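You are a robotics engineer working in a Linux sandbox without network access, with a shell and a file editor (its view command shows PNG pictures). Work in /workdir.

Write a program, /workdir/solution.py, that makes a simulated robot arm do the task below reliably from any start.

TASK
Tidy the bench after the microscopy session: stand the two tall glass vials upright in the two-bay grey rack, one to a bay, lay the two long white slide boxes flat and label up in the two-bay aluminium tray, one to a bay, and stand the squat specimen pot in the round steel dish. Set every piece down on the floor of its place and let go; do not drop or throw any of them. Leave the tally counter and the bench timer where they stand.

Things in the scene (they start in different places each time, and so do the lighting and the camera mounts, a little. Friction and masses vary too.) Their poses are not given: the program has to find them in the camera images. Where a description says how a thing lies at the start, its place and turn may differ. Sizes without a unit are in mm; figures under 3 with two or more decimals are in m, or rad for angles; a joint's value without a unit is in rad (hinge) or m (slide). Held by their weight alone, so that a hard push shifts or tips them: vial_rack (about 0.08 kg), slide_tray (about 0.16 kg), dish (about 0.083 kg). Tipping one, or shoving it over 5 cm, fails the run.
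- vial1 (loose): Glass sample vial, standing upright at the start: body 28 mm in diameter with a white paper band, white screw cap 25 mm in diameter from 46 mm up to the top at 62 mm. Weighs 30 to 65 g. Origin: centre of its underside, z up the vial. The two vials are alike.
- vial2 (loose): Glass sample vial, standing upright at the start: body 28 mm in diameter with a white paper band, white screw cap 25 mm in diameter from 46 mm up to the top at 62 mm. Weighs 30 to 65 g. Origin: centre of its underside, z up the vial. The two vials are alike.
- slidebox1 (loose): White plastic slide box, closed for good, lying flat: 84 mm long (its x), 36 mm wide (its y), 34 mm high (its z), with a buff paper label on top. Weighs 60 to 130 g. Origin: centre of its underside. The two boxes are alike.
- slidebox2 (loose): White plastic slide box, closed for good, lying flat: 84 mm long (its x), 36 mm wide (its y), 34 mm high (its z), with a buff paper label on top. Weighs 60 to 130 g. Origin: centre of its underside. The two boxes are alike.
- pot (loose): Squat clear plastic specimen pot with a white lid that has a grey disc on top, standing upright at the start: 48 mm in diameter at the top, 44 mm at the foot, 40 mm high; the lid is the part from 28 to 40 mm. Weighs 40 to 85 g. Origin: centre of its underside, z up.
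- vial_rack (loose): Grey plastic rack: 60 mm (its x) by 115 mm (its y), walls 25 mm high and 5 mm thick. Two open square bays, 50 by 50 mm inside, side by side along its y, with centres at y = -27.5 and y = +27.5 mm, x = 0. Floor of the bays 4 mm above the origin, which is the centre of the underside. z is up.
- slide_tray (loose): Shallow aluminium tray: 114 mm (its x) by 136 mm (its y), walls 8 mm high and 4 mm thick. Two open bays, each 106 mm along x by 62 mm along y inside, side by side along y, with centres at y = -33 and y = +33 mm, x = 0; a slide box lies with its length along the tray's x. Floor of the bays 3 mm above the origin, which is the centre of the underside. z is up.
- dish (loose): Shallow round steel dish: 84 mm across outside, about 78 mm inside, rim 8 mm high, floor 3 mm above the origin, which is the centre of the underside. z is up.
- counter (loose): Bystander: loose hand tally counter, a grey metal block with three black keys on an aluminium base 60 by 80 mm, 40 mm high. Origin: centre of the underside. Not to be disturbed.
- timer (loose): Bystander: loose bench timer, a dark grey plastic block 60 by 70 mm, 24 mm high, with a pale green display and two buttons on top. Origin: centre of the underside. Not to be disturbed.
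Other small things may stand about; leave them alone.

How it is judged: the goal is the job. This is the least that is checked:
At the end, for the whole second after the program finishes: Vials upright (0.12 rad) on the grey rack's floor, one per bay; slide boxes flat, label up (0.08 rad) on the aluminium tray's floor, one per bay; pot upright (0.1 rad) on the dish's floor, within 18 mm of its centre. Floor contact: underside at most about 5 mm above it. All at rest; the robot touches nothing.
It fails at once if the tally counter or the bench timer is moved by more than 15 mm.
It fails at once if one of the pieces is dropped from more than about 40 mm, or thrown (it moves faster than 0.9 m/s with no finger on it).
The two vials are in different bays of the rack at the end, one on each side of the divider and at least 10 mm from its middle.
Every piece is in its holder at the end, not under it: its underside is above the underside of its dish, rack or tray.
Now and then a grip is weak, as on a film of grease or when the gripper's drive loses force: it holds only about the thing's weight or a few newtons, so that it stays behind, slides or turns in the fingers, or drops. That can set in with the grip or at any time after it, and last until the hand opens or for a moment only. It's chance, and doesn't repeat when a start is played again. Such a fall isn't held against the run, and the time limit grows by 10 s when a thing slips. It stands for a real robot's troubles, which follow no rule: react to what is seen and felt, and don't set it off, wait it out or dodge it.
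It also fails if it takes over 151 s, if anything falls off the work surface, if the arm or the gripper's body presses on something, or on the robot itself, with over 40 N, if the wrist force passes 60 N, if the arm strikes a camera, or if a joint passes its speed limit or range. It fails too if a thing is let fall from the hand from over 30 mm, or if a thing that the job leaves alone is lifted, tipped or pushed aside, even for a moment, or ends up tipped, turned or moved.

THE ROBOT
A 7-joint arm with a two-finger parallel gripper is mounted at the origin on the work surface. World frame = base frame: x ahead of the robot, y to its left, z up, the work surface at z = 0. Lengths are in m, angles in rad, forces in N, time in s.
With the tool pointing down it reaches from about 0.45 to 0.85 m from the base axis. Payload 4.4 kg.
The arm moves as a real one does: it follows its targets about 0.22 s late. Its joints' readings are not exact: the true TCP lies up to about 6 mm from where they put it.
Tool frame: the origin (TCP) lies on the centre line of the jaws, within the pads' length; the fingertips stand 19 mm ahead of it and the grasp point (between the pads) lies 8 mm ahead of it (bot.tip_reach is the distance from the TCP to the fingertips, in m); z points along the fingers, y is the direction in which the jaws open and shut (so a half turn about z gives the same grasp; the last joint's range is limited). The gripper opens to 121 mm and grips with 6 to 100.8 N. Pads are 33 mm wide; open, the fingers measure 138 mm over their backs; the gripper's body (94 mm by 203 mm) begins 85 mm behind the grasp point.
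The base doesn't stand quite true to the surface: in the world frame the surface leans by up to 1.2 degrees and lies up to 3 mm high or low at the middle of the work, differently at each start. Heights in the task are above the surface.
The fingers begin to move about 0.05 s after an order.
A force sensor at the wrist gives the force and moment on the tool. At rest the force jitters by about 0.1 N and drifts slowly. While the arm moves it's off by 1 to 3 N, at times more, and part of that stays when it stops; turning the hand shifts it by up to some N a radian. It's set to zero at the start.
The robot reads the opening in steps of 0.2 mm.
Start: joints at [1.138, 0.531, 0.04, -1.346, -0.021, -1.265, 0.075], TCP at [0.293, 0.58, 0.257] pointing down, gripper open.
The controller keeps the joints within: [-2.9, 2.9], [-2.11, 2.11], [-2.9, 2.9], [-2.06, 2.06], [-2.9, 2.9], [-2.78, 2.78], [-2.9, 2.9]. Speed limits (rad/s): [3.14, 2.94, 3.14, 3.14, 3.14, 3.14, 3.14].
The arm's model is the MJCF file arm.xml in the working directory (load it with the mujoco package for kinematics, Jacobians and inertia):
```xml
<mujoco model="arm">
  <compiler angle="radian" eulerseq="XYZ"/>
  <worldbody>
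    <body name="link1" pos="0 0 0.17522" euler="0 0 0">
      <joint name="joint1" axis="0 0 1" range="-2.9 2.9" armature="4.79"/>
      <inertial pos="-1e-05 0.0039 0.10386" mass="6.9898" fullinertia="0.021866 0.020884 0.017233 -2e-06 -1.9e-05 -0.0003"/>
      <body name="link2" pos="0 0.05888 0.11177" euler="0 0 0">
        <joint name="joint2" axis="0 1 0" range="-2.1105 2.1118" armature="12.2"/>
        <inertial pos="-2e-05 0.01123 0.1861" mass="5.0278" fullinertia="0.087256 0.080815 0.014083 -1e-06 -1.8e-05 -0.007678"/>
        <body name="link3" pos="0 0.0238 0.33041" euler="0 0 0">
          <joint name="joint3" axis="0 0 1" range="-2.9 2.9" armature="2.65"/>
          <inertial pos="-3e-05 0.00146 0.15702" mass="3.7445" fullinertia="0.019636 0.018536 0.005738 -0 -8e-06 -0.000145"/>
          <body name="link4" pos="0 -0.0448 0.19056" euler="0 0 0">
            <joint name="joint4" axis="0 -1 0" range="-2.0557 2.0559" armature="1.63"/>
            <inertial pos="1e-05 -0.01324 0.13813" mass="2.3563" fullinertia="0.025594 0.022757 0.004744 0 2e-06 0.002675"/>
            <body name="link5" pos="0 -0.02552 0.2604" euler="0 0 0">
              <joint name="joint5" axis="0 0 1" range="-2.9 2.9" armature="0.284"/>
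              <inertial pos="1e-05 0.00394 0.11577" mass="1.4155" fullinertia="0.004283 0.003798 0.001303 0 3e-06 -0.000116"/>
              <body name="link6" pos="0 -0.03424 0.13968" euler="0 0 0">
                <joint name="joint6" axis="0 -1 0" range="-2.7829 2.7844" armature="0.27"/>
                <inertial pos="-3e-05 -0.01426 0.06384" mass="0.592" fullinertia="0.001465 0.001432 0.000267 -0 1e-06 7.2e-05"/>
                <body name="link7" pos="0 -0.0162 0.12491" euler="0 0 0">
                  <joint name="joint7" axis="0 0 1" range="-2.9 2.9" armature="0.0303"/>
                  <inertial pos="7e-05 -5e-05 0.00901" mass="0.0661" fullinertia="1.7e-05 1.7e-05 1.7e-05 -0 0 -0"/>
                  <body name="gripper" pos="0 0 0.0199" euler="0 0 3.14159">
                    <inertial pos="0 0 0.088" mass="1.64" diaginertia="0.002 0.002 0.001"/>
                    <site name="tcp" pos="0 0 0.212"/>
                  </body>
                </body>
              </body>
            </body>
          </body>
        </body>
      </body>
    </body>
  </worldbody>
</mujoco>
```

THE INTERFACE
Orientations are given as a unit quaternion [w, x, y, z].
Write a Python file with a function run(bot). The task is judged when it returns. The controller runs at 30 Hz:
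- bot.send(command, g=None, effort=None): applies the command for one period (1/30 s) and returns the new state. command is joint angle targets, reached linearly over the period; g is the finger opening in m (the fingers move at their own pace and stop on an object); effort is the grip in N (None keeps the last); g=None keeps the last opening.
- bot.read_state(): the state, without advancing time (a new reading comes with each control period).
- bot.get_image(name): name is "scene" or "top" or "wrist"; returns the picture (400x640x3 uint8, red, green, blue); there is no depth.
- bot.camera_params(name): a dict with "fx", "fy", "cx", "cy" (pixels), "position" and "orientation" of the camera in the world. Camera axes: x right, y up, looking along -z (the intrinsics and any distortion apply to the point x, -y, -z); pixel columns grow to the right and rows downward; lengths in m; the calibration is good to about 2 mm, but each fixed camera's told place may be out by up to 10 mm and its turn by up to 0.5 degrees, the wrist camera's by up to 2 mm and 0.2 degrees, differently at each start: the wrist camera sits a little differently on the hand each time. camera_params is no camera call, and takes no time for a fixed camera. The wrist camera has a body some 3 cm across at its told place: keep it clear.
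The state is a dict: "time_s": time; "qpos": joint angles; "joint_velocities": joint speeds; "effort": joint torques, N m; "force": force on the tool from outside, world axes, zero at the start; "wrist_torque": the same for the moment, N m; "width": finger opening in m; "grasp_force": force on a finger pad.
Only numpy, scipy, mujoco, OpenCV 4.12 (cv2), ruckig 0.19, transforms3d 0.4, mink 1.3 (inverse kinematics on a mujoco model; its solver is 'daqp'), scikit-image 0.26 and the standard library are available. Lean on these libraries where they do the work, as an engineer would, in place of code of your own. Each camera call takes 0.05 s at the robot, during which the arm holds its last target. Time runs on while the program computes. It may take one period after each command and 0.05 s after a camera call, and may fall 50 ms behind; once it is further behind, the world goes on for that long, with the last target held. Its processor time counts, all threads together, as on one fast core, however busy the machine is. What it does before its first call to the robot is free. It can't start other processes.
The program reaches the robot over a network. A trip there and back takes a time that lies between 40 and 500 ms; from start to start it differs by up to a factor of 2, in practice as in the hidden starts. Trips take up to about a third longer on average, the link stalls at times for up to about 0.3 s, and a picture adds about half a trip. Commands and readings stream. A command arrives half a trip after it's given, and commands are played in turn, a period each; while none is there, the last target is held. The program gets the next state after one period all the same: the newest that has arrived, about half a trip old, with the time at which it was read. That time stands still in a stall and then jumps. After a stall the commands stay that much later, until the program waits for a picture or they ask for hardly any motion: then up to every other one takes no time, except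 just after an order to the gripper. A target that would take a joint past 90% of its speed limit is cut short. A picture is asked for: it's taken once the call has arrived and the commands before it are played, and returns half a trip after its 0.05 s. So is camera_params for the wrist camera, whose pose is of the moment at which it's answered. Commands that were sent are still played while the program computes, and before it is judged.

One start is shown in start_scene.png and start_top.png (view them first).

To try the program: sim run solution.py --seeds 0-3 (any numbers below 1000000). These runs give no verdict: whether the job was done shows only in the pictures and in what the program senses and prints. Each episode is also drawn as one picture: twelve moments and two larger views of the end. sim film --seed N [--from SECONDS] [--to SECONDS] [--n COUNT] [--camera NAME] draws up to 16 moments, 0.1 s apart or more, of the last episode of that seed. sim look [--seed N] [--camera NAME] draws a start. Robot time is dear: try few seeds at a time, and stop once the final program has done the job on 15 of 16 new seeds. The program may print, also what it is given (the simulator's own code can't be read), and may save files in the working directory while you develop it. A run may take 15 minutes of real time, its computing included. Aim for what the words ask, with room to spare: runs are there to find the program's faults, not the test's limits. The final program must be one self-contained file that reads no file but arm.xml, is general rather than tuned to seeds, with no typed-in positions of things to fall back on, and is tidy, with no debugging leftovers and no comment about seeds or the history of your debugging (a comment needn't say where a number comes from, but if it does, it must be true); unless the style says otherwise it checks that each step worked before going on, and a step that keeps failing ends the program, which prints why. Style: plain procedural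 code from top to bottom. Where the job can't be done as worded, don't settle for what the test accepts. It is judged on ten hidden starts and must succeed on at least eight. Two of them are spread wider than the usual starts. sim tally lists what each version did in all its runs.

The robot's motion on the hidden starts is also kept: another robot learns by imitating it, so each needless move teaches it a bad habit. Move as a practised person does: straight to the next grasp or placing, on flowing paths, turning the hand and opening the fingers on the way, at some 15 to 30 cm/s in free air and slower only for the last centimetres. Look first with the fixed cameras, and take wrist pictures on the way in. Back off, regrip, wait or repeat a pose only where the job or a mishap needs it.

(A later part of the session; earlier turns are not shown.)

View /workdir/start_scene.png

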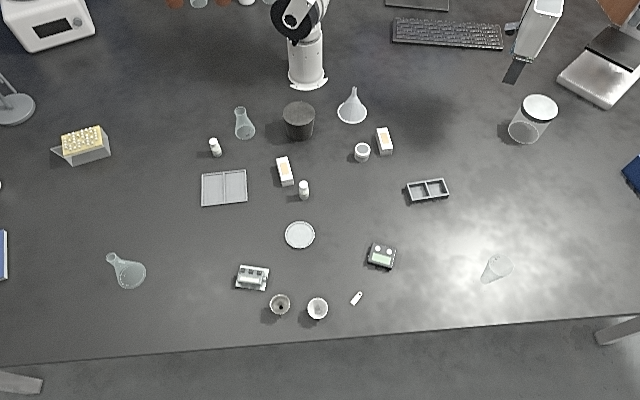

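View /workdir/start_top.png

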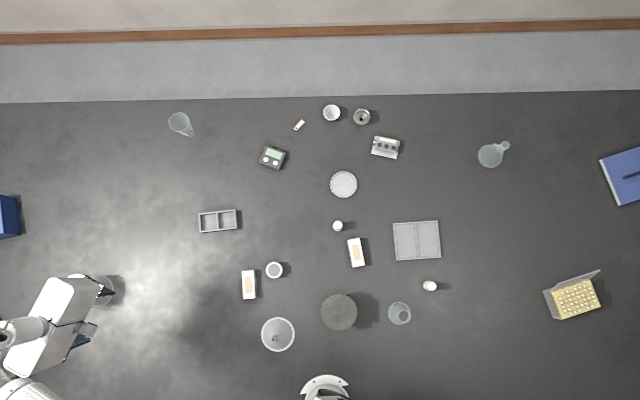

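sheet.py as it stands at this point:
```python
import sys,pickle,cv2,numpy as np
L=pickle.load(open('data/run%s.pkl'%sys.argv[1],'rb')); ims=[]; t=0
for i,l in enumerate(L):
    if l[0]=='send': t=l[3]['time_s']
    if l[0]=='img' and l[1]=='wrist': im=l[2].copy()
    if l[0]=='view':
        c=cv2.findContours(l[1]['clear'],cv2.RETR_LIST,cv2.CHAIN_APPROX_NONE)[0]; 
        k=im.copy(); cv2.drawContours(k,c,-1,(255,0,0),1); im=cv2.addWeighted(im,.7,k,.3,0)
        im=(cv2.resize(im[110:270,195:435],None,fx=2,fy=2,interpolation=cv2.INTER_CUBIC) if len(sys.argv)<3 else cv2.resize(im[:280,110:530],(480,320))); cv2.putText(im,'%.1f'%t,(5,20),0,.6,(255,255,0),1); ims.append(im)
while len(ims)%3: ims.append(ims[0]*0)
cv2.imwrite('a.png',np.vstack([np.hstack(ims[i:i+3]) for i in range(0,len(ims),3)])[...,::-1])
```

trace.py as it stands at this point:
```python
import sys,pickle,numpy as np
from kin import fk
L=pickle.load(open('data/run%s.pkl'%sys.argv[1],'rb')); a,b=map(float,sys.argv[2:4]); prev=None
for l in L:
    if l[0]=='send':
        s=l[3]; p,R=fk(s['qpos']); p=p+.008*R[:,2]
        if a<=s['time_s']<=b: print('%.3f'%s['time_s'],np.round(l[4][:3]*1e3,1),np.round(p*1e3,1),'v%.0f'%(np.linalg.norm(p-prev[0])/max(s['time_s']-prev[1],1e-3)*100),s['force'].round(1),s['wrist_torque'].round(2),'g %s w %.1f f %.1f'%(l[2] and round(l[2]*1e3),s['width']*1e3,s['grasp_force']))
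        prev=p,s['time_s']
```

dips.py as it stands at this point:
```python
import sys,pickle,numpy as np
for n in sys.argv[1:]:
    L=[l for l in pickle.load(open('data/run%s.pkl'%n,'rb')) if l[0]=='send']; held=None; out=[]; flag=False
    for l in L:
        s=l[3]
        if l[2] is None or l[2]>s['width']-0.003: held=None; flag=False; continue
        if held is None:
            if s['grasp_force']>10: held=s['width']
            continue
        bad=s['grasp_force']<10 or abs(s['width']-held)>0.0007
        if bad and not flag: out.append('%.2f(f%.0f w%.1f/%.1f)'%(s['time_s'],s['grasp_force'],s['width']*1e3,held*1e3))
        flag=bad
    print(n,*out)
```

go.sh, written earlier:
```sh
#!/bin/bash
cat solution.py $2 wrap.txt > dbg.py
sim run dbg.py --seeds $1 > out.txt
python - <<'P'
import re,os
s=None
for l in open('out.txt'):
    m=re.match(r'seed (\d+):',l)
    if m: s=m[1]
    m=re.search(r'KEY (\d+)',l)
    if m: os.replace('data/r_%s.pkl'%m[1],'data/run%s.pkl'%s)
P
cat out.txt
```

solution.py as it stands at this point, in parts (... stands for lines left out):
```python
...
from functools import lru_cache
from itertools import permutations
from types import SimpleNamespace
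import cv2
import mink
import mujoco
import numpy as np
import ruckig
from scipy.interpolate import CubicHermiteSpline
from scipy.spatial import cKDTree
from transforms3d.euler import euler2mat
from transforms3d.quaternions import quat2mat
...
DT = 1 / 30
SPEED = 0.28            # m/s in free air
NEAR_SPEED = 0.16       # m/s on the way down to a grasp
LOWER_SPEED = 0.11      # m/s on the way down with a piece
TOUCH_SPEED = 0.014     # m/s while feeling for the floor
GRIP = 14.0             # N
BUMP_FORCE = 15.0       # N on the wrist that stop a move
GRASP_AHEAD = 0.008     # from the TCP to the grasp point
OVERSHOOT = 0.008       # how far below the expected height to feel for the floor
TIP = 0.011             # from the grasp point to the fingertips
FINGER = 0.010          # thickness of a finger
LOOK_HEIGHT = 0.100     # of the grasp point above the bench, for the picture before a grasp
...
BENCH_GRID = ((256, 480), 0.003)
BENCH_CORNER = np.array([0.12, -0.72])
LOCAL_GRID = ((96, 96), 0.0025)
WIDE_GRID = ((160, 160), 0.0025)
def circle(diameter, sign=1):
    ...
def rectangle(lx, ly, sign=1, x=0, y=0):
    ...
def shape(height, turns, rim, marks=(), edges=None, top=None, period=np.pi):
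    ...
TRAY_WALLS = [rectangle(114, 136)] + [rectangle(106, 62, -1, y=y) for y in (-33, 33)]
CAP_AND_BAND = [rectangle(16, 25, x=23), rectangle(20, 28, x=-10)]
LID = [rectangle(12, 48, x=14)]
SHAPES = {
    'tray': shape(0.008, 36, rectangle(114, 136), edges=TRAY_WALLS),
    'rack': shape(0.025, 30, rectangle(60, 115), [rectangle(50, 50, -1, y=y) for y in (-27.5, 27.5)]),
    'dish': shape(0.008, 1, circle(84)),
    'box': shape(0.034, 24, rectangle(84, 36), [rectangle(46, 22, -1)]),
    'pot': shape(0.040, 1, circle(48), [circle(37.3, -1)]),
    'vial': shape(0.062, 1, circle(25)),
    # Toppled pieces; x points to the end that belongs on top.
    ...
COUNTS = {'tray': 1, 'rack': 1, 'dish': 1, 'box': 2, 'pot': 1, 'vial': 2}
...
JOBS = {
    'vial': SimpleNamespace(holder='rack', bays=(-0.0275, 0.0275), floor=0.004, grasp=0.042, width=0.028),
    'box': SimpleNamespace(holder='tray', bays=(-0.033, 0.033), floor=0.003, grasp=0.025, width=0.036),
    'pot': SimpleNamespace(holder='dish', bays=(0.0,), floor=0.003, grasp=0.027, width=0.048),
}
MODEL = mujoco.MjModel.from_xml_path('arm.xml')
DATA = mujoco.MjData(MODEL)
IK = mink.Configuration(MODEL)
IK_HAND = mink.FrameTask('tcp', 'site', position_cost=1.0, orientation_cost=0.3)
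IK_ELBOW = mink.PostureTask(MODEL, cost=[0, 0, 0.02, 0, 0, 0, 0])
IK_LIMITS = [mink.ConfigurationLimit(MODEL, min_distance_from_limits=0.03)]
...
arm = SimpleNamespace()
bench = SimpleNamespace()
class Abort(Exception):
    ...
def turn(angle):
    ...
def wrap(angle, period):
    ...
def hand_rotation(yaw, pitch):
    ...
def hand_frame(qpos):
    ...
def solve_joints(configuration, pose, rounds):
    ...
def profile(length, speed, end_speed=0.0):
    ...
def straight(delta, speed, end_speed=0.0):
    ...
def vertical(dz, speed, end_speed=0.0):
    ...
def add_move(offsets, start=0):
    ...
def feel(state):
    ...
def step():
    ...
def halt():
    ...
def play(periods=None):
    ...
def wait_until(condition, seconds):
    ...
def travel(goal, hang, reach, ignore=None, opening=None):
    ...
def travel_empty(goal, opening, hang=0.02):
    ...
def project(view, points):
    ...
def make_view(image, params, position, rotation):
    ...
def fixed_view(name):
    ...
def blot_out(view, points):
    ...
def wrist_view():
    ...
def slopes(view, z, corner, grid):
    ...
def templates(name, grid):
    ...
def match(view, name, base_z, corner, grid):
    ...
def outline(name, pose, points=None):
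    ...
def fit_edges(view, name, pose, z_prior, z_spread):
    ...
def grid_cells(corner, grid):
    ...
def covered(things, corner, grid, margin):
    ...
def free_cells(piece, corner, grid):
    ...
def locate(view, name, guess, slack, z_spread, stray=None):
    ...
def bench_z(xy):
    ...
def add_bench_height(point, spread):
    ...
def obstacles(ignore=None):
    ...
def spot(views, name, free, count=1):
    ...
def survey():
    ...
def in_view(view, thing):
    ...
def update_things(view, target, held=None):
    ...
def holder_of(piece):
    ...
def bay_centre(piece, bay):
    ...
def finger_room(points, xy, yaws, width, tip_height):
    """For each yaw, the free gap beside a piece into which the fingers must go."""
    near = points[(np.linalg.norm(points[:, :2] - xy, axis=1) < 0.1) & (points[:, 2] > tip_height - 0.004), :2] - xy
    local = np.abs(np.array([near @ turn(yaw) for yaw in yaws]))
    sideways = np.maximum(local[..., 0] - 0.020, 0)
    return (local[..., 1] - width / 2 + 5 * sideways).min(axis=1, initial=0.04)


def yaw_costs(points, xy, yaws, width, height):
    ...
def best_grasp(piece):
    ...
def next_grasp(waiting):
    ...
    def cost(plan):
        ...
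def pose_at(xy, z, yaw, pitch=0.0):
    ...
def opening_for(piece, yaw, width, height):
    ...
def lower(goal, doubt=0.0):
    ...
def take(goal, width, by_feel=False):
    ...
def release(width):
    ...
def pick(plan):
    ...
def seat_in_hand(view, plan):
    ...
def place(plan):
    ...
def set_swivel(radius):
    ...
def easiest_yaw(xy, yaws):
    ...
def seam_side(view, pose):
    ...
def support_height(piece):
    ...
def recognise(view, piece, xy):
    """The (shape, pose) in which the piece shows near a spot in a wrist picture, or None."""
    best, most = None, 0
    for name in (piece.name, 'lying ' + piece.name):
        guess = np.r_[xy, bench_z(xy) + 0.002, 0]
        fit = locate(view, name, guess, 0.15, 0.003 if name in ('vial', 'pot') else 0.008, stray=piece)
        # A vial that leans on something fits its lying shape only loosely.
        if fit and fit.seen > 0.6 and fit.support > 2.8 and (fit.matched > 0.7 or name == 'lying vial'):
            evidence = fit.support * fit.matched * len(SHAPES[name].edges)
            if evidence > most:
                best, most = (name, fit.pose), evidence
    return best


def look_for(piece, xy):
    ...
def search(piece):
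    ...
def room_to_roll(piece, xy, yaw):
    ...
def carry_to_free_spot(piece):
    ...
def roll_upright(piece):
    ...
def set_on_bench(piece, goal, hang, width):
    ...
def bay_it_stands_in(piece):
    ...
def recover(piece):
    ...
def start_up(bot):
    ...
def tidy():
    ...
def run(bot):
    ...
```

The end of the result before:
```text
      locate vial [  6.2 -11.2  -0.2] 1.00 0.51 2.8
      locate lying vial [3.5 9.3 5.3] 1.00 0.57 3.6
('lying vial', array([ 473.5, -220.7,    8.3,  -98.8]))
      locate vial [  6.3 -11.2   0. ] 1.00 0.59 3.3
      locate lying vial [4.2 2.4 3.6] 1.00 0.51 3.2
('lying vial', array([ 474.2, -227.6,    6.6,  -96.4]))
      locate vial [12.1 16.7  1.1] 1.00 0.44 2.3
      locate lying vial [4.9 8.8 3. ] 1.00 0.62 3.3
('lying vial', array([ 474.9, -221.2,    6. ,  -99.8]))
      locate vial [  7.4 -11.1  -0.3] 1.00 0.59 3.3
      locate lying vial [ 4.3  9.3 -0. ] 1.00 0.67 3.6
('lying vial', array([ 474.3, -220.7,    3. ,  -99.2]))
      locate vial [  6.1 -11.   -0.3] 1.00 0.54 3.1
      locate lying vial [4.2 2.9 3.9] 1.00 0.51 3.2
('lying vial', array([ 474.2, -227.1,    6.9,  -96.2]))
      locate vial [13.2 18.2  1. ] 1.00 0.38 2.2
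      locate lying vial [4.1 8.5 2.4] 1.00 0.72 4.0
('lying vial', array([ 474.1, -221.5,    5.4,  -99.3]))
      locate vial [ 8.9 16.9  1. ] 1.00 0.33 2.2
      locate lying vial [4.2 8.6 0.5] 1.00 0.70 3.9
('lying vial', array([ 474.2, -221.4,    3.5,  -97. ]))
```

```bash
cd /workdir; sed -i 's/points\[:, 2\] > tip_height - 0.004/points[:, 2] > tip_height - 0.001/' solution.py; cat lay.txt > lay2.txt; cat >> lay2.txt <<'E'

def tidy():
    survey(); arm.swivel = -0.6
    piece = next(t for t in bench.things if t.name == 'box'); xy = free_spots()
    lay(piece, xy, 0); arm.mishap_at = np.r_[xy, 0]; piece.mishaps = 1
    recover(piece)
    plan = best_grasp(piece); print(pick(plan) or place(plan))
    add_move(vertical(0.06, NEAR_SPEED)); play()
E
./go.sh 12 lay2.txt;  ./go.sh 11,14,15 drop.txt | grep -v locate
```

```text
seed 12: ran (40.76 s, 0.51 s of it while the program computed)
  peaks (forces smoothed over 0.04 s; joint_speed as a share of its limit): {'wrist_N': 41.37, 'joint_speed': 0.53}
  printed:
    KEY 356828
          locate tray [ 2.6 -5.5  8.4] 1.00 0.92 4.9
          locate dish [-0.4  1.6  2.5] 1.00 1.00 7.4
          locate box [ 0.6  0.1 -2.6] 1.00 1.00 6.1
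          locate box [-1.9  0.3 -3.3] 0.91 0.85 4.7
          locate vial [-2.2  3.  -0.6] 1.00 0.97 5.8
       grip 5.1833 0.083997 14.0
       touch 9.18 z 1.5 [-0.3  0.4  1.5] 0.083997 False
       grip 12.35 0.083997 14.0
       touch 16.72 z 0.0 [-0.7 -0.8  4.2] 0.083997 False
          locate box [5.8 8.9 0.4] 1.00 0.56 3.9
          locate lying box [5.3 8.  4.4] 1.00 1.00 7.0
       found lying box [ 0.541 -0.443  0.016  3.994] 19.7
       touch 23.90 z 1.5 [0.1 0.2 2. ] 0.10797 False
       grip 24.775 0.083997 14.0
       touch 29.38 z -0.1 [0.  1.3 4.2] 0.083997 False
          locate box [-2.4 -5.4  0.1] 1.00 0.99 6.1
          locate lying box [-3.8 -5.9  3.9] 1.00 0.86 6.1
       found box [ 0.532 -0.455  0.011 -0.699] 32.2
          locate box [0.2 0.  0.2] 0.89 1.00 6.2
       grip 35.2917 0.035868 13.9
          locate box [-0.8 -0.  -2.8] 0.41 1.00 5.0
          locate tray [ 0.8 -0.9  1. ] 0.52 0.99 4.8
       touch 38.30 z 2.3 [-1.7  3.2 11.4] 0.035868 False
    None
seed 12 drawn, picture: /workdir/pics/film_44_12.png
1 run
seed 11: ran (126.44 s, 1.11 s of it while the program computed)
  peaks (forces smoothed over 0.04 s; joint_speed as a share of its limit): {'wrist_N': 29.3, 'joint_speed': 0.65}
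  printed:
    KEY 351424
    0.1833 box w 0.036 yaw 1.70 0.00 cost 0.46
       grip 3.6083 0.035868 14.0
       DROP in 53
    Trouble with a box: it slipped out of the fingers.
       found box [ 0.52   0.313 -0.001 -0.008] 7.2667
    7.2667 vial w 0.028 yaw -0.06 -0.10 cost 0.34
       grip 10.05 0.027267 14.0
       DROP in 40
    Trouble with a vial: it slipped out of the fingers.
       found lying vial [ 0.544 -0.191  0.009 -1.295] 12.7417
       found lying vial [ 0.613 -0.171  0.009 -1.3  ] 14.0167
       found lying vial [ 0.639 -0.163  0.01  -1.38 ] 15.3083
       touch 19.73 z -7.1 [-0.9  0.8  5.5] 0.038064 False
       grip 20.4167 0.027450000000000002 14.0
       touch 24.08 z 1.8 [-0.6  0.5  4.1] 0.027450000000000002 False
       found lying vial [ 0.514 -0.429  0.01  -2.277] 25.7667
       touch 30.04 z 0.4 [-2.2 -1.6  7. ] 0.051972000000000004 False
       grip 30.9083 0.027450000000000002 14.0
       touch 35.64 z -1.3 [-0.7  2.   4.7] 0.027450000000000002 False
       found vial [ 0.51  -0.435  0.006 -0.018] 38.2833
    38.2833 vial w 0.028 yaw -2.37 -2.46 cost 0.07
       grip 40.9417 0.027084 14.1
       touch 43.23 z 3.0 [0.  0.7 4. ] 0.027084 False
    43.5 vial w 0.028 yaw -2.59 -2.52 cost 0.16
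       grip 46.25 0.027267 14.0
       DROP in 30
    Trouble with a vial: it slipped out of the fingers.
       found lying vial [ 0.472 -0.259  0.021 -0.136] 48.9583
       grip 54.125 0.027450000000000002 14.0
       touch 57.62 z 6.0 [0.5 1.4 6. ] 0.027633 False
       found lying vial [ 0.545 -0.451  0.007  0.874] 59.4417
       touch 63.81 z -0.3 [ 1.3  7.9 13.7] 0.051972000000000004 False
       grip 64.75 0.027450000000000002 14.0
       touch 68.85 z 6.0 [-2.3  0.   9.7] 0.027450000000000002 False
       found vial [ 0.55  -0.442  0.005 -0.222] 71.15
    71.15 vial w 0.028 yaw -2.32 -2.26 cost 0.06
       grip 73.825 0.027267 14.0
       touch 76.98 z 0.3 [ 0.1  2.9 22.6] 0.027267 False
    77.275 pot w 0.048 yaw -2.18 -0.96 cost 0.36
       grip 80.0417 0.04758 14.0
       DROP in 37
    Trouble with a pot: it slipped out of the fingers.
       found lying pot [ 4.180e-01 -1.880e-01  1.000e-03  2.205e+00] 83.775
       touch 86.53 z 17.9 [ 1.1 -0.3 13.4] 0.049959 False
       grip 87.9333 0.027999 0.0
       found lying pot [ 0.422 -0.19   0.004  2.13 ] 89.5917
       grip 93.8 0.040809 13.7
       touch 97.58 z 1.0 [-0.7  0.1  1.4] 0.039894 False
       found lying pot [ 0.543 -0.456  0.007 -2.271] 99.0583
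       touch 104.47 z 1.4 [-0.7 -1.1  3.1] 0.071004 False
       grip 105.3667 0.04758 14.0
       touch 109.73 z 1.9 [-1.1 -0.2  3.5] 0.04758 False
       found pot [ 0.542 -0.462  0.005 -0.083] 112.375
    112.375 pot w 0.048 yaw 1.23 2.18 cost 0.20
       grip 114.4083 0.04758 14.0
       touch 117.86 z 0.2 [-1.5  2.1 14. ] 0.04758 False
    118.1333 box w 0.036 yaw 1.61 -0.02 cost 0.39
       grip 120.7917 0.035868 14.0
       touch 124.08 z 0.5 [-1.8 -0.2  5.5] 0.035868 False
seed 14: ran (71.32 s, 0.81 s of it while the program computed)
  peaks (forces smoothed over 0.04 s; joint_speed as a share of its limit): {'wrist_N': 26.48, 'joint_speed': 0.61}
  printed:
    KEY 375273
    0.375 vial w 0.028 yaw 1.31 1.78 cost 0.47
       grip 3.7333 0.026901 14.0
       DROP in 51
       touch 5.89 z 24.9 [-0.7 -2.1 30.4] 0.023607 True
    Trouble with a vial: the floor was not felt where it should be.
       found vial [ 0.665  0.32   0.008 -0.009] 7.4417
    7.4417 box w 0.036 yaw 0.13 -0.26 cost 0.54
       grip 10.4333 0.035868 14.0
       DROP lowering 3
    Trouble with a box: it slipped out of the fingers.
       found box [ 0.556 -0.3    0.005 -0.264] 13.9833
    13.9833 box w 0.036 yaw 0.00 -0.28 cost 0.29
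       grip 16.725 0.035868 14.0
       DROP in 60
    Trouble with a box: it slipped out of the fingers.
       found box [ 0.535 -0.352  0.006 -0.283] 20.7667
    20.7667 box w 0.036 yaw -0.28 -0.28 cost 0.37
       grip 25.4083 0.035868 14.0
       touch 28.00 z -4.5 [-0.5  5.5 21.1] 0.035868 False
    28.2667 pot w 0.048 yaw -0.08 0.79 cost 0.38
       grip 31.1417 0.04758 14.0
       DROP in 46
    Trouble with a pot: it slipped out of the fingers.
       found lying pot [ 0.656  0.032  0.007 -2.263] 34.1417
       grip 39.15 0.040992 13.6
       touch 42.36 z -0.9 [-1.5  0.9 11.7] 0.040992 False
       found lying pot [ 0.563  0.175  0.007 -1.273] 43.85
       touch 49.52 z -2.6 [ 0.4 -0.2  1.7] 0.071004 False
       grip 50.3833 0.04758 14.1
       touch 54.81 z 1.2 [ 0.1 -0.6  1.3] 0.04758 False
       found pot [0.566 0.171 0.006 0.15 ] 57.5167
    57.5167 pot w 0.048 yaw 0.94 0.67 cost 0.15
       grip 59.875 0.04758 14.0
       touch 62.42 z 2.9 [-2.   0.2 10.3] 0.04758 False
    62.7167 vial w 0.028 yaw -0.15 -0.28 cost 0.48
       grip 65.6583 0.027084 14.1
       touch 68.99 z 0.6 [-0.2 -0.2  2. ] 0.027084 False
seed 15: ran (54.13 s, 0.72 s of it while the program computed)
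  peaks (forces smoothed over 0.04 s; joint_speed as a share of its limit): {'wrist_N': 25.92, 'joint_speed': 0.47}
  printed:
    KEY 362141
    0.1833 vial w 0.028 yaw 1.05 0.99 cost 0.38
       grip 3.25 0.026901 14.1
       DROP in 33
    Trouble with a vial: it slipped out of the fingers.
       leads [(0.84, array([0.369, 0.294])), (0.74, array([ 0.528, -0.255])), (0.57, array([0.369, 0.312])), (0.49, array([ 0.66 , -0.015]))]
       found vial [ 0.37   0.291  0.01  -0.064] 10.4583
    10.4583 vial w 0.028 yaw 0.98 0.99 cost 0.10
       grip 12.975 0.026901 14.1
       touch 15.93 z 8.4 [-2.4  1.2 17.7] 0.026901 False
    16.2333 box w 0.036 yaw -0.13 0.17 cost 0.37
       grip 19.0667 0.035868 14.0
       DROP lowering 5
    Trouble with a box: it slipped out of the fingers.
       found box [ 0.521 -0.335 -0.002  0.177] 23.05
    23.05 vial w 0.028 yaw -0.52 -0.62 cost 0.22
       grip 25.2667 0.027267 14.0
       DROP in 63
       touch 27.95 z 29.5 [-0.8 -0.4 13.3] 0.023973 True
    Trouble with a vial: the floor was not felt where it should be.
       found vial [ 0.669 -0.027  0.002 -0.066] 29.7083
    29.7083 box w 0.036 yaw -0.53 0.18 cost 0.36
       grip 32.2083 0.036051 14.0
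       DROP lowering 7
    Trouble with a box: it slipped out of the fingers.
       found box [ 0.537 -0.393 -0.003  0.14 ] 37.3667
    37.3667 box w 0.036 yaw 0.14 0.18 cost 0.27
       grip 41.6917 0.036234 13.8
       touch 44.20 z -3.1 [0.7 0.3 5.6] 0.036234 False
    44.4667 pot w 0.048 yaw -0.26 -0.14 cost 0.42
       grip 47.45 0.04758 14.0
       touch 51.81 z 1.1 [-0.4 -0.3  5.1] 0.04758 False
seed 11 drawn, picture: /workdir/pics/film_47_11.png
seed 14 drawn, picture: /workdir/pics/film_47_14.png
seed 15 drawn, picture: /workdir/pics/film_47_15.png
3 run
```

```bash
cd /workdir; sed -n '/^seed 15:/,$p' out.txt | head -32; sed -n '/^seed 14:/,$p' out.txt | sed -n 20,75p;  python sheet.py 15; python trace.py 12 0 45 | awk -F'[][]' '{split($6,f," "); if (f[3]>25) print}' | cut -c1-140
```

View /workdir/a.png

View /workdir/pics/film_47_11.png

```text
seed 15: ran (54.13 s, 0.72 s of it while the program computed)
  peaks (forces smoothed over 0.04 s; joint_speed as a share of its limit): {'wrist_N': 25.92, 'joint_speed': 0.47}
  printed:
    KEY 362141
    0.1833 vial w 0.028 yaw 1.05 0.99 cost 0.38
          locate dish [ 0.3 -5.  10.2] 1.00 0.99 6.5
          locate vial [ 1.3  3.5 -0.7] 0.82 0.97 6.1
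       grip 3.25 0.026901 14.1
       DROP in 33
    Trouble with a vial: it slipped out of the fingers.
          locate vial [ 1.   2.4 -0.5] 1.00 0.59 4.0
          locate lying vial [ -7.5 -11.4   1.5] 1.00 0.39 2.1
       leads [(0.84, array([0.369, 0.294])), (0.74, array([ 0.528, -0.255])), (0.57, array([0.369, 0.312])), (0.49, array([ 0.66 , -0.015]))]
          locate vial [ 0.8 -3.2 -1. ] 1.00 0.85 5.8
          locate lying vial [ -7.2 -18.4   0.5] 1.00 0.33 2.1
       found vial [ 0.37   0.291  0.01  -0.064] 10.4583
    10.4583 vial w 0.028 yaw 0.98 0.99 cost 0.10
          locate box [ 0.8 -1.2 -8.1] 1.00 0.97 5.2
          locate vial [ 0.8  0.6 -1.9] 1.00 0.95 6.0
       grip 12.975 0.026901 14.1
          locate rack [0.1 0.5 0.7] 0.33 0.92 4.3
       touch 15.93 z 8.4 [-2.4  1.2 17.7] 0.026901 False
    16.2333 box w 0.036 yaw -0.13 0.17 cost 0.37
          locate box [1.1 3.9 1.3] 0.82 0.95 5.3
       grip 19.0667 0.035868 14.0
          locate box [ 1.2  1.4 -0.8] 0.39 0.96 4.8
          locate tray [ 1.7 -5.9  2.1] 0.50 0.93 4.7
       DROP lowering 5
    Trouble with a box: it slipped out of the fingers.
          locate box [-2.1  3.9  2.1] 1.00 0.99 5.6
          locate lying box [-1.7  4.   2.4] 1.00 1.00 6.5
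          locate tray [-0.2  1.2  2.6] 0.91 0.94 4.3
       grip 10.4333 0.035868 14.0
          locate box [-2.7  0.1 -1.2] 0.37 0.97 4.3
          locate tray [-4.1 -3.8  4. ] 0.51 0.89 4.6
       DROP lowering 3
    Trouble with a box: it slipped out of the fingers.
          locate box [ 2.  -3.3 -1.4] 1.00 0.91 4.7
          locate lying box [ 3.8 -3.8  3.4] 1.00 1.00 5.9
          locate tray [ 0.7 -0.3  1.1] 0.90 0.97 4.4
       found box [ 0.556 -0.3    0.005 -0.264] 13.9833
    13.9833 box w 0.036 yaw 0.00 -0.28 cost 0.29
          locate box [ 1.5 -1.8 -2. ] 0.85 1.00 5.6
          locate pot [ 0.1 -2.7 -0.3] 1.00 0.93 5.8
       grip 16.725 0.035868 14.0
       DROP in 60
          locate box [-0.5 -0.8  0.2] 0.32 0.74 3.0
          locate tray [-0.6 -0.5  0.6] 0.52 0.86 4.3
    Trouble with a box: it slipped out of the fingers.
          locate box [ 2.1 12.7 -1.7] 1.00 1.00 5.2
          locate lying box [ 2.5 12.2  1.3] 1.00 1.00 5.9
          locate tray [ 0.6  0.4 -0.1] 0.91 0.78 3.8
          locate box [0.7 0.8 0.5] 0.89 0.95 5.1
       found box [ 0.535 -0.352  0.006 -0.283] 20.7667
    20.7667 box w 0.036 yaw -0.28 -0.28 cost 0.37
          locate box [-0.6  0.3 -0. ] 0.90 1.00 4.9
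       grip 25.4083 0.035868 14.0
          locate box [-0.4 -0.5  1.1] 0.41 0.86 3.7
          locate tray [-0.9  0.2  0.3] 0.45 0.95 4.8
       touch 28.00 z -4.5 [-0.5  5.5 21.1] 0.035868 False
    28.2667 pot w 0.048 yaw -0.08 0.79 cost 0.38
          locate pot [-0.7  0.9 -0.5] 1.00 0.89 5.4
       grip 31.1417 0.04758 14.0
       DROP in 46
    Trouble with a pot: it slipped out of the fingers.
          locate pot [-24.1 -23.9   0. ] 1.00 0.26 1.3
          locate lying pot [-29.2 -29.4  -1.6] 1.00 0.82 4.7
          locate dish [ 1.9 -1.4 -0.8] 1.00 1.00 6.9
       found lying pot [ 0.656  0.032  0.007 -2.263] 34.1417
       grip 39.15 0.040992 13.6
       touch 42.36 z -0.9 [-1.5  0.9 11.7] 0.040992 False
          locate pot [90.3 88.3  0.3] 1.00 0.28 1.2
          locate lying pot [-0.6  0.4 -0.3] 1.00 1.00 6.1
       found lying pot [ 0.563  0.175  0.007 -1.273] 43.85
       touch 49.52 z -2.6 [ 0.4 -0.2  1.7] 0.071004 False
       grip 50.3833 0.04758 14.1
       touch 54.81 z 1.2 [ 0.1 -0.6  1.3] 0.04758 False
          locate pot [ 1.7  1.8 -1.1] 1.00 1.00 6.7
          locate lying pot [73.9 91.8 -0.3] 1.00 0.60 3.3
       found pot [0.566 0.171 0.006 0.15 ] 57.5167
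    57.5167 pot w 0.048 yaw 0.94 0.67 cost 0.15
          locate pot [-0.4 -0.7 -0.7] 1.00 0.99 6.3
       grip 59.875 0.04758 14.0
          locate pot [-0.1 -0.8 -0.7] 0.31 0.93 4.5
          locate dish [-1.9  0.1 -0.1] 0.48 1.00 7.1
       touch 62.42 z 2.9 [-2.   0.2 10.3] 0.04758 False
    62.7167 vial w 0.028 yaw -0.15 -0.28 cost 0.48
          locate vial [-3.9 -2.5 -0.7] 1.00 0.97 5.5
Traceback (most recent call last):
  File "/workdir/trace.py", line 7, in <module>
    if a<=s['time_s']<=b: print('%.3f'%s['time_s'],np.round(l[4][:3]*1e3,1),np.round(p*1e3,1),'v%.0f'%(np.linalg.norm(p-prev[0])/max(s['time_s']-prev[1],1e-3)*100),s['force'].round(1),s['wrist_torque'].round(2),'g %s w %.1f f %.1f'%(l[2] and round(l[2]*1e3),s['width']*1e3,s['grasp_force']))
                                                                                                                        ~~~~^^^
TypeError: 'NoneType' object is not subscriptable
```

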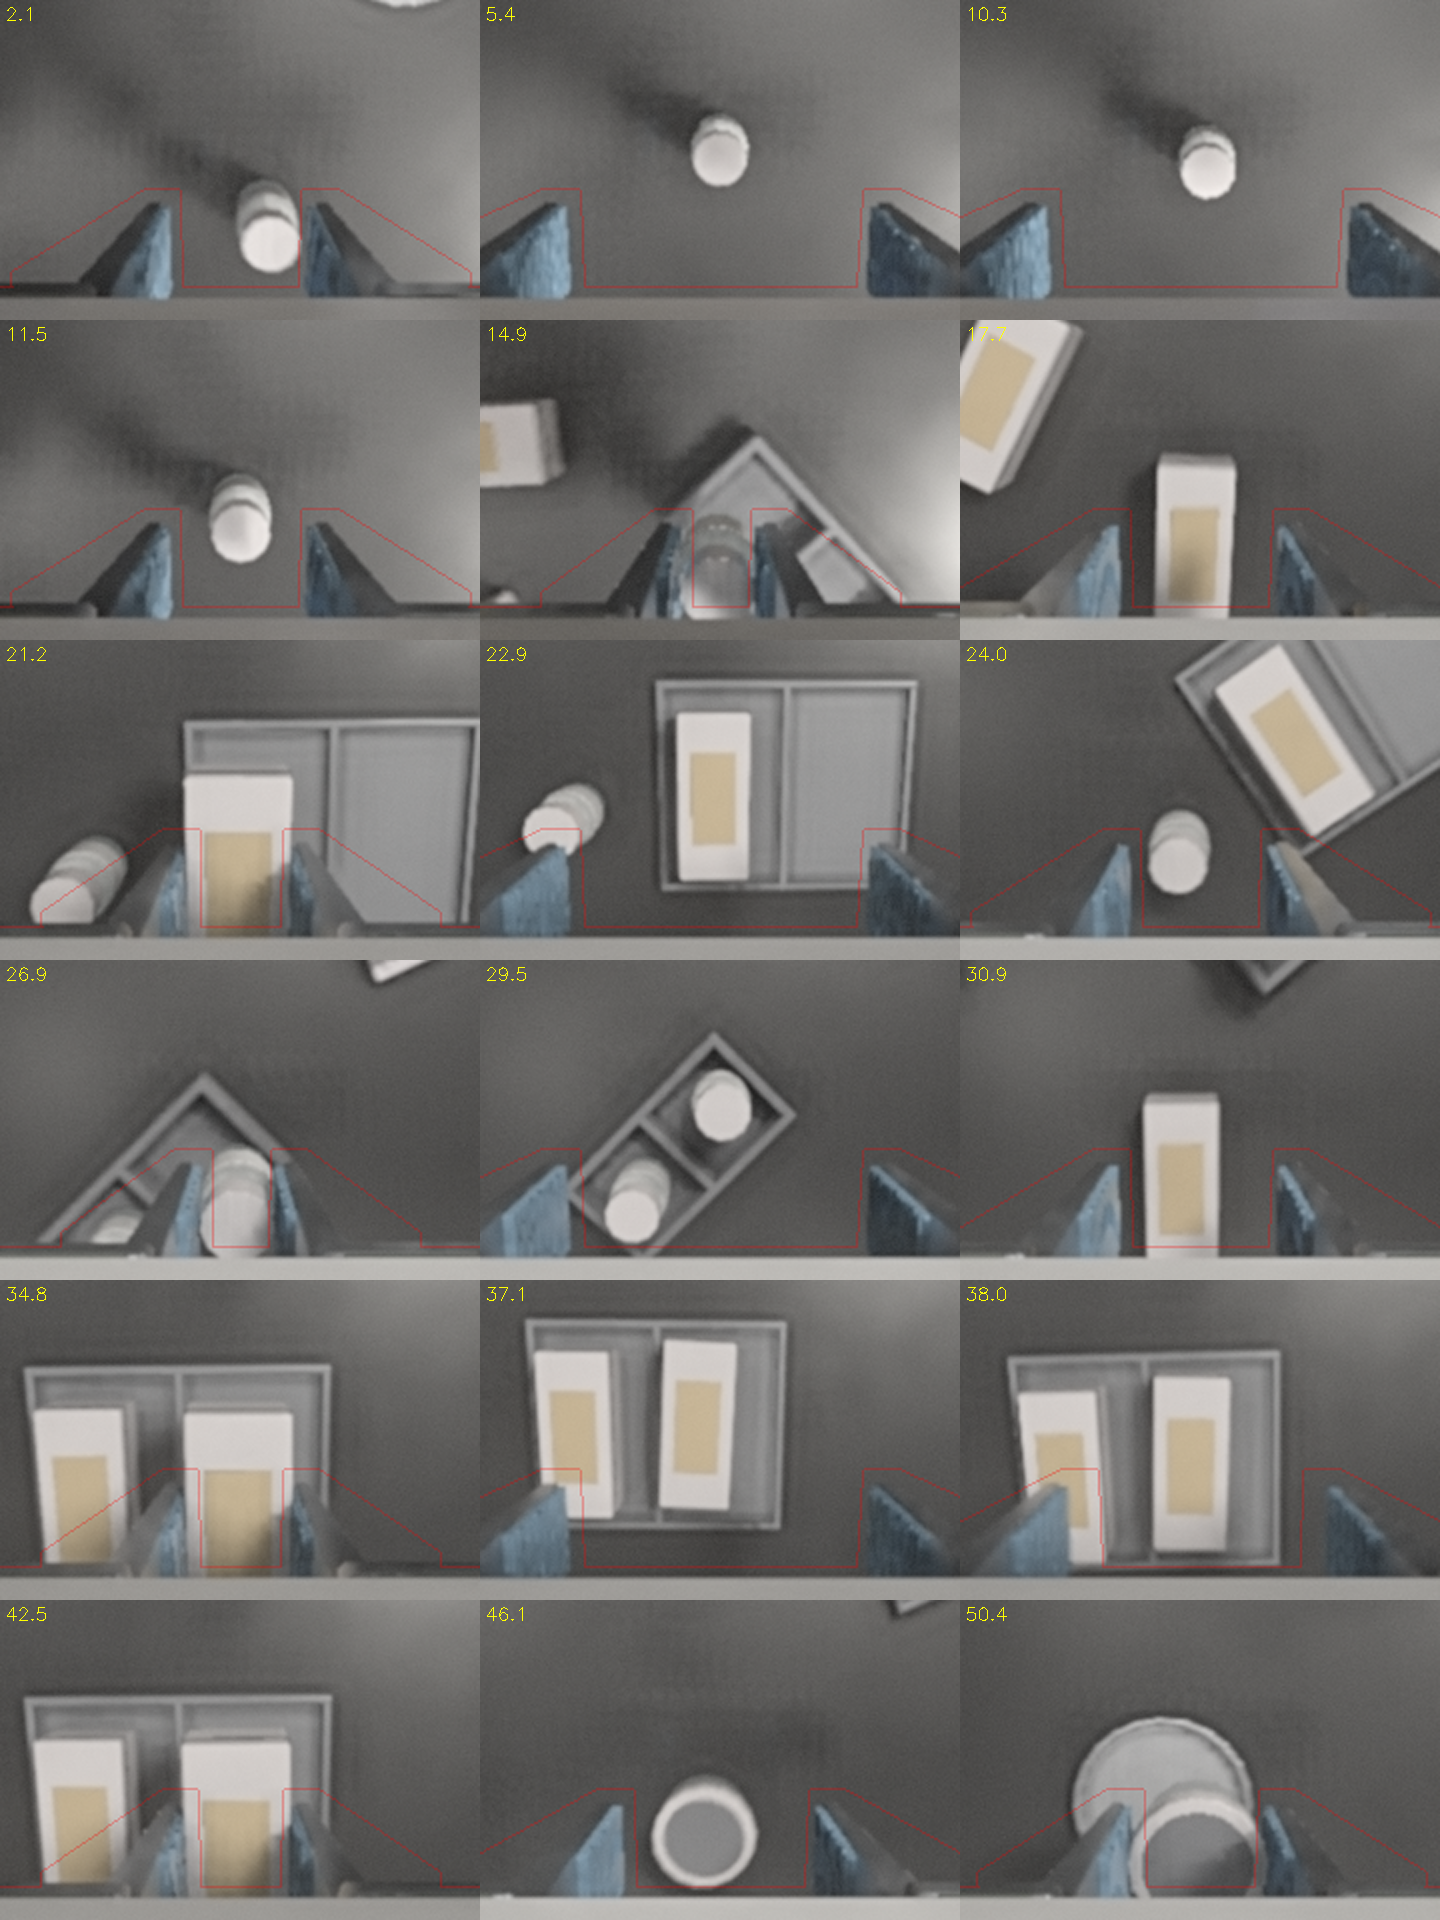

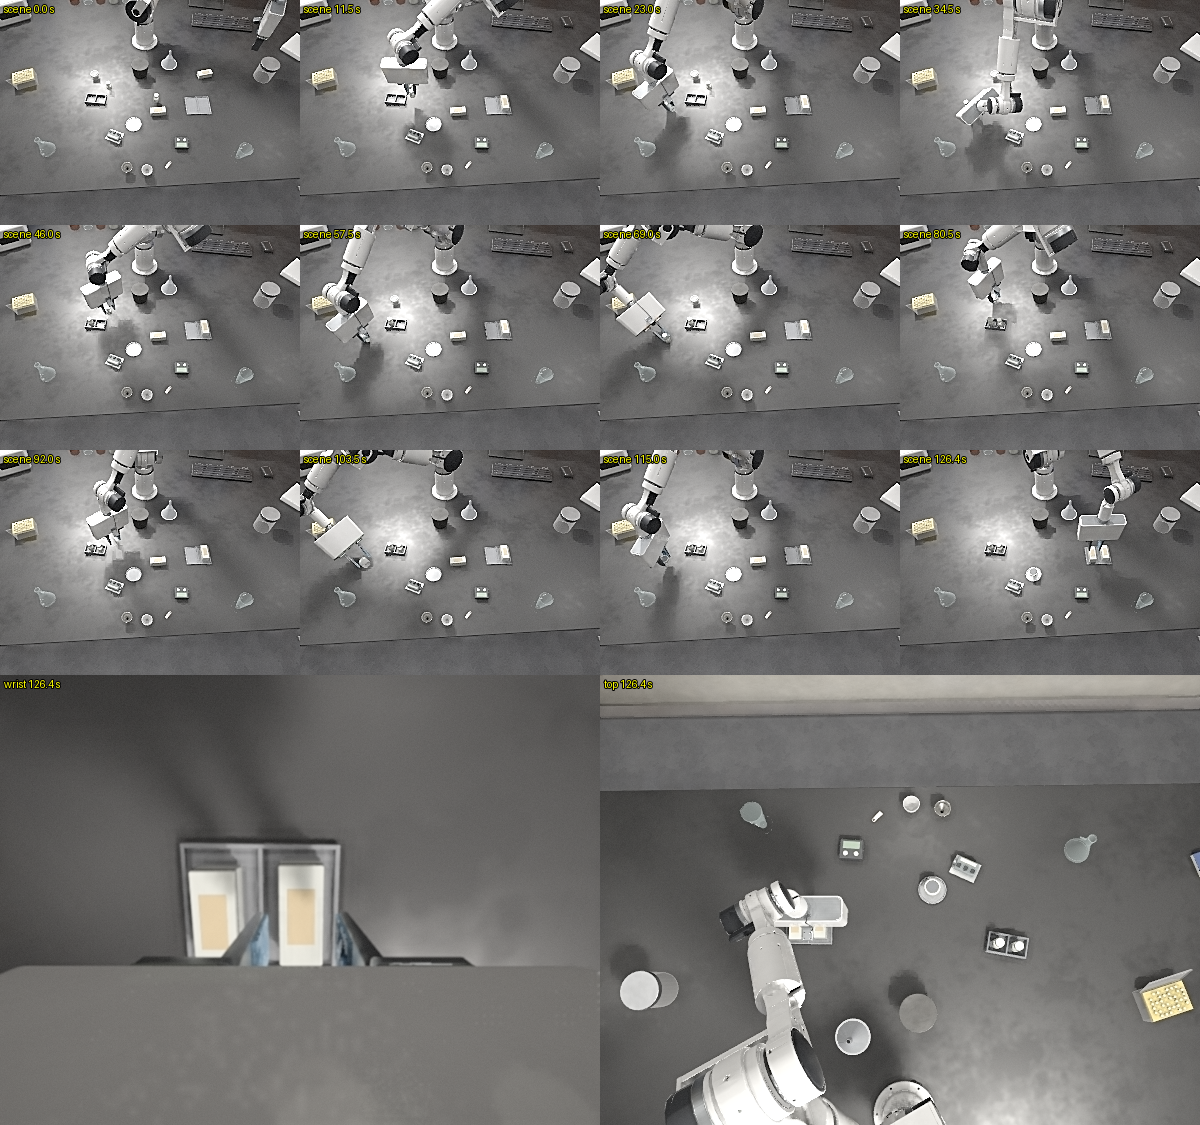

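```bash
cd /workdir; python - <<'E'
s=open('solution.py').read()
a="""        # A vial that leans on something fits its lying shape only loosely.
        if fit and fit.seen > 0.6 and fit.support > 2.8 and (fit.matched > 0.7 or name == 'lying vial'):"""
assert a in s
s=s.replace(a,"""        # A vial, white on white or leaning on something, may fit only loosely.
        if fit and fit.seen > 0.6 and fit.support > 3 and (fit.matched > 0.7 or piece.name == 'vial'):""")
open('solution.py','w').write(s)
E
python trace.py 12 1 45 | awk -F'[][]' '{split($6,f," "); if (f[3]>22) print}' | cut -c1-140; ./go.sh 16-21 > /dev/null; grep -v locate out.txt; python dips.py 16 17 18 19 20 21
```

```text
16.950 [ 535.4 -451.    29. ] [ 532.6 -448.5   28.8] v6 [-26.6   8.8  27.9] [3.3  1.79 3.84] g 103 w 93.9 f 14.1
16.975 [ 535.4 -451.    29.3] [ 531.3 -447.6   28.9] v6 [-29.3  10.2  30.5] [3.79 1.71 4.19] g 103 w 97.2 f 15.3
17.008 [ 535.4 -451.    29.3] [ 530.3 -447.    29.1] v4 [-27.9  10.9  30.3] [3.97 1.49 4.22] g 103 w 99.6 f 15.4
17.050 [ 535.4 -451.    29.3] [ 529.9 -446.7   29.1] v1 [-26.4  11.1  30. ] [3.99 1.33 4.17] g 103 w 100.5 f 15.2
17.067 [ 535.4 -451.    29.6] [ 529.9 -446.7   29.1] v0 [-26.3  11.4  28.9] [3.93 1.45 4.19] g 103 w 100.7 f 14.7
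17.117 [ 535.4 -451.    30.4] [ 529.8 -446.6   29.3] v0 [-25.   12.2  24.5] [3.65 1.85 4.18] g 103 w 101.4 f 12.5
seed 16: ran (37.13 s, 0.51 s of it while the program computed)
  peaks (forces smoothed over 0.04 s; joint_speed as a share of its limit): {'wrist_N': 28.34, 'joint_speed': 0.57}
  printed:
    KEY 369777
    0.3833 vial w 0.028 yaw 1.05 1.05 cost 0.31
       grip 3.5583 0.027084 14.0
       touch 5.95 z 1.0 [-1.   0.3  5. ] 0.027084 False
    6.2167 pot w 0.048 yaw 1.05 1.05 cost 0.50
       grip 10.3333 0.04758 14.0
       touch 13.70 z 4.6 [-1.6  3.6 20.3] 0.04758 False
    13.9917 vial w 0.028 yaw 1.05 0.99 cost 0.25
       grip 16.375 0.027450000000000002 14.0
       touch 22.00 z -6.2 [-1.5 -1.2  7.3] 0.027450000000000002 False
    22.2333 box w 0.036 yaw 1.96 0.09 cost 0.53
       grip 25.2833 0.035868 14.0
       touch 28.44 z 0.4 [-2.6  0.4  6.5] 0.035868 False
    28.7083 box w 0.036 yaw -1.37 0.14 cost 0.90
       grip 31.6583 0.035868 14.0
       touch 34.65 z -0.2 [-3.4  2.6 15.6] 0.035868 False
seed 17: ran (39.65 s, 0.82 s of it while the program computed)
  peaks (forces smoothed over 0.04 s; joint_speed as a share of its limit): {'wrist_N': 27.69, 'joint_speed': 0.38}
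  printed:
    KEY 387119
    0.4333 pot w 0.048 yaw 1.05 1.05 cost 0.47
       grip 4.2667 0.04758 14.2
       touch 7.97 z 0.9 [-2.   1.7  9.9] 0.04758 False
    8.2333 box w 0.036 yaw 1.18 0.17 cost 0.45
       grip 11.3083 0.035868 13.9
       touch 14.68 z 10.2 [-1.1 -1.  15. ] 0.035868 False
    Trouble with a box: the floor was not felt where it should be.
       found box [0.537 0.414 0.011 0.219] 16.4333
    16.4333 vial w 0.028 yaw 0.30 0.21 cost 0.29
       grip 18.8917 0.027450000000000002 15.7
       touch 23.61 z -4.6 [-0.1  2.5 15.6] 0.027267 False
    23.875 vial w 0.028 yaw 0.26 0.97 cost 0.27
       grip 26.5833 0.027084 15.7
       touch 29.24 z 1.5 [0.3 0.6 3.1] 0.026901 False
    29.5083 box w 0.036 yaw 0.38 0.21 cost 0.43
       grip 32.725 0.035868 14.0
       touch 36.64 z 10.4 [-1.3 -2.8 13.6] 0.035868 False
    Trouble with a box: the floor was not felt where it should be.
       found box [0.523 0.482 0.013 0.21 ] 38.1917
seed 18: ran (41.57 s, 0.41 s of it while the program computed)
  peaks (forces smoothed over 0.04 s; joint_speed as a share of its limit): {'wrist_N': 22.91, 'joint_speed': 0.45}
  printed:
    KEY 356147
    0.2667 vial w 0.028 yaw 1.05 1.05 cost 0.46
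       grip 3.875 0.027267 14.1
       touch 8.44 z 4.3 [0.  1.4 9.3] 0.027267 False
    8.7083 pot w 0.048 yaw 0.00 0.00 cost 0.45
       grip 11.85 0.04758 14.0
       touch 15.25 z 4.1 [-1.   0.5 13.1] 0.04758 False
    15.55 box w 0.036 yaw -0.39 0.23 cost 0.57
       grip 18.9833 0.035868 14.0
       touch 23.31 z 0.3 [-2.9  1.5 15.3] 0.035868 False
    23.6083 vial w 0.028 yaw 0.20 0.28 cost 0.32
       grip 26.1417 0.027267 14.0
       touch 31.10 z -1.5 [-0.5  1.7  9.8] 0.027267 False
    31.4 box w 0.036 yaw 1.70 0.23 cost 1.08
       grip 35.0417 0.035868 14.0
       touch 39.24 z 1.1 [-0.6 -0.2  3.1] 0.035868 False
seed 19: ran (37.23 s, 0.53 s of it while the program computed)
  peaks (forces smoothed over 0.04 s; joint_speed as a share of its limit): {'wrist_N': 21.38, 'joint_speed': 0.47}
  printed:
    KEY 377332
    0.4167 vial w 0.028 yaw 0.79 0.79 cost 0.51
       grip 4.2833 0.027267 16.2
       touch 7.24 z 5.0 [-1.7  1.6 15.3] 0.027267 False
    7.5417 box w 0.036 yaw 0.39 0.00 cost 0.35
       grip 10.5167 0.035868 14.0
       touch 13.70 z 2.4 [ 0.2  2.3 12.8] 0.035868 False
    14.0 vial w 0.028 yaw -1.05 -1.08 cost 0.27
       grip 16.8917 0.027084 14.1
       touch 19.95 z 5.4 [-1.   0.4 11.8] 0.027084 False
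    20.25 box w 0.036 yaw -1.07 0.02 cost 0.51
       grip 23.2833 0.036051 14.0
       touch 27.51 z -0.5 [-0.3  0.3  1.9] 0.036051 False
    27.775 pot w 0.048 yaw -0.79 -0.91 cost 0.40
       grip 30.575 0.04758 14.0
       touch 34.91 z 2.6 [-0.9 -2.  12.3] 0.04758 False
seed 20: ran (39.55 s, 0.34 s of it while the program computed)
  peaks (forces smoothed over 0.04 s; joint_speed as a share of its limit): {'wrist_N': 19.98, 'joint_speed': 0.35}
  printed:
    KEY 373366
    0.2417 pot w 0.048 yaw 0.00 0.00 cost 0.42
       grip 3.5333 0.04758 14.1
       touch 7.34 z 4.0 [-1.9  1.8 11.3] 0.04758 False
    7.6333 vial w 0.028 yaw 0.00 0.10 cost 0.30
       grip 10.2917 0.027267 14.0
       touch 13.93 z -0.2 [ 0.4  1.6 12.9] 0.027267 False
    14.1917 vial w 0.028 yaw -1.05 -0.98 cost 0.38
       grip 17.0333 0.027267 14.0
       touch 20.26 z 1.8 [0.2 0.7 7.6] 0.027267 False
    20.5333 box w 0.036 yaw -1.18 -0.26 cost 0.67
       grip 23.825 0.035868 14.0
       touch 28.50 z -0.2 [ 0.   0.6 10.8] 0.035868 False
    28.7583 box w 0.036 yaw -0.52 -0.25 cost 0.84
       grip 32.6667 0.035868 14.0
       touch 37.23 z -1.1 [ 1.1 -1.   4.4] 0.035868 False
seed 21: ran (33.93 s, 0.29 s of it while the program computed)
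  peaks (forces smoothed over 0.04 s; joint_speed as a share of its limit): {'wrist_N': 23.51, 'joint_speed': 0.49}
  printed:
    KEY 413956
    0.2 pot w 0.048 yaw 1.05 1.05 cost 0.41
       grip 3.375 0.04758 14.0
       touch 7.33 z 7.4 [-0.7  2.7 14.5] 0.04758 False
    7.6417 box w 0.036 yaw -1.18 -0.17 cost 0.44
       grip 10.9917 0.035868 14.0
       touch 14.12 z 1.7 [ 1.5 -0.3  4.8] 0.035868 False
    14.3917 box w 0.036 yaw -0.50 -0.19 cost 0.32
       grip 17.0167 0.035868 14.0
       touch 19.88 z -0.6 [ 0.5 -0.4  1.7] 0.035868 False
    20.1333 vial w 0.028 yaw -0.26 -0.26 cost 0.24
       grip 22.8667 0.027267 14.0
       touch 25.65 z -0.3 [-1.   0.7 15.5] 0.027267 False
    25.925 vial w 0.028 yaw -0.19 -0.80 cost 0.18
       grip 28.575 0.027267 14.0
       touch 31.60 z -0.5 [-1.8  0.4 13.8] 0.027267 False
seed 16 drawn, picture: /workdir/pics/film_53_16.png
seed 17 drawn, picture: /workdir/pics/film_53_17.png
seed 18 drawn, picture: /workdir/pics/film_53_18.png
seed 19 drawn, picture: /workdir/pics/film_53_19.png
seed 20 drawn, picture: /workdir/pics/film_53_20.png
seed 21 drawn, picture: /workdir/pics/film_53_21.png
6 run
16
17
18
19
20
21
```

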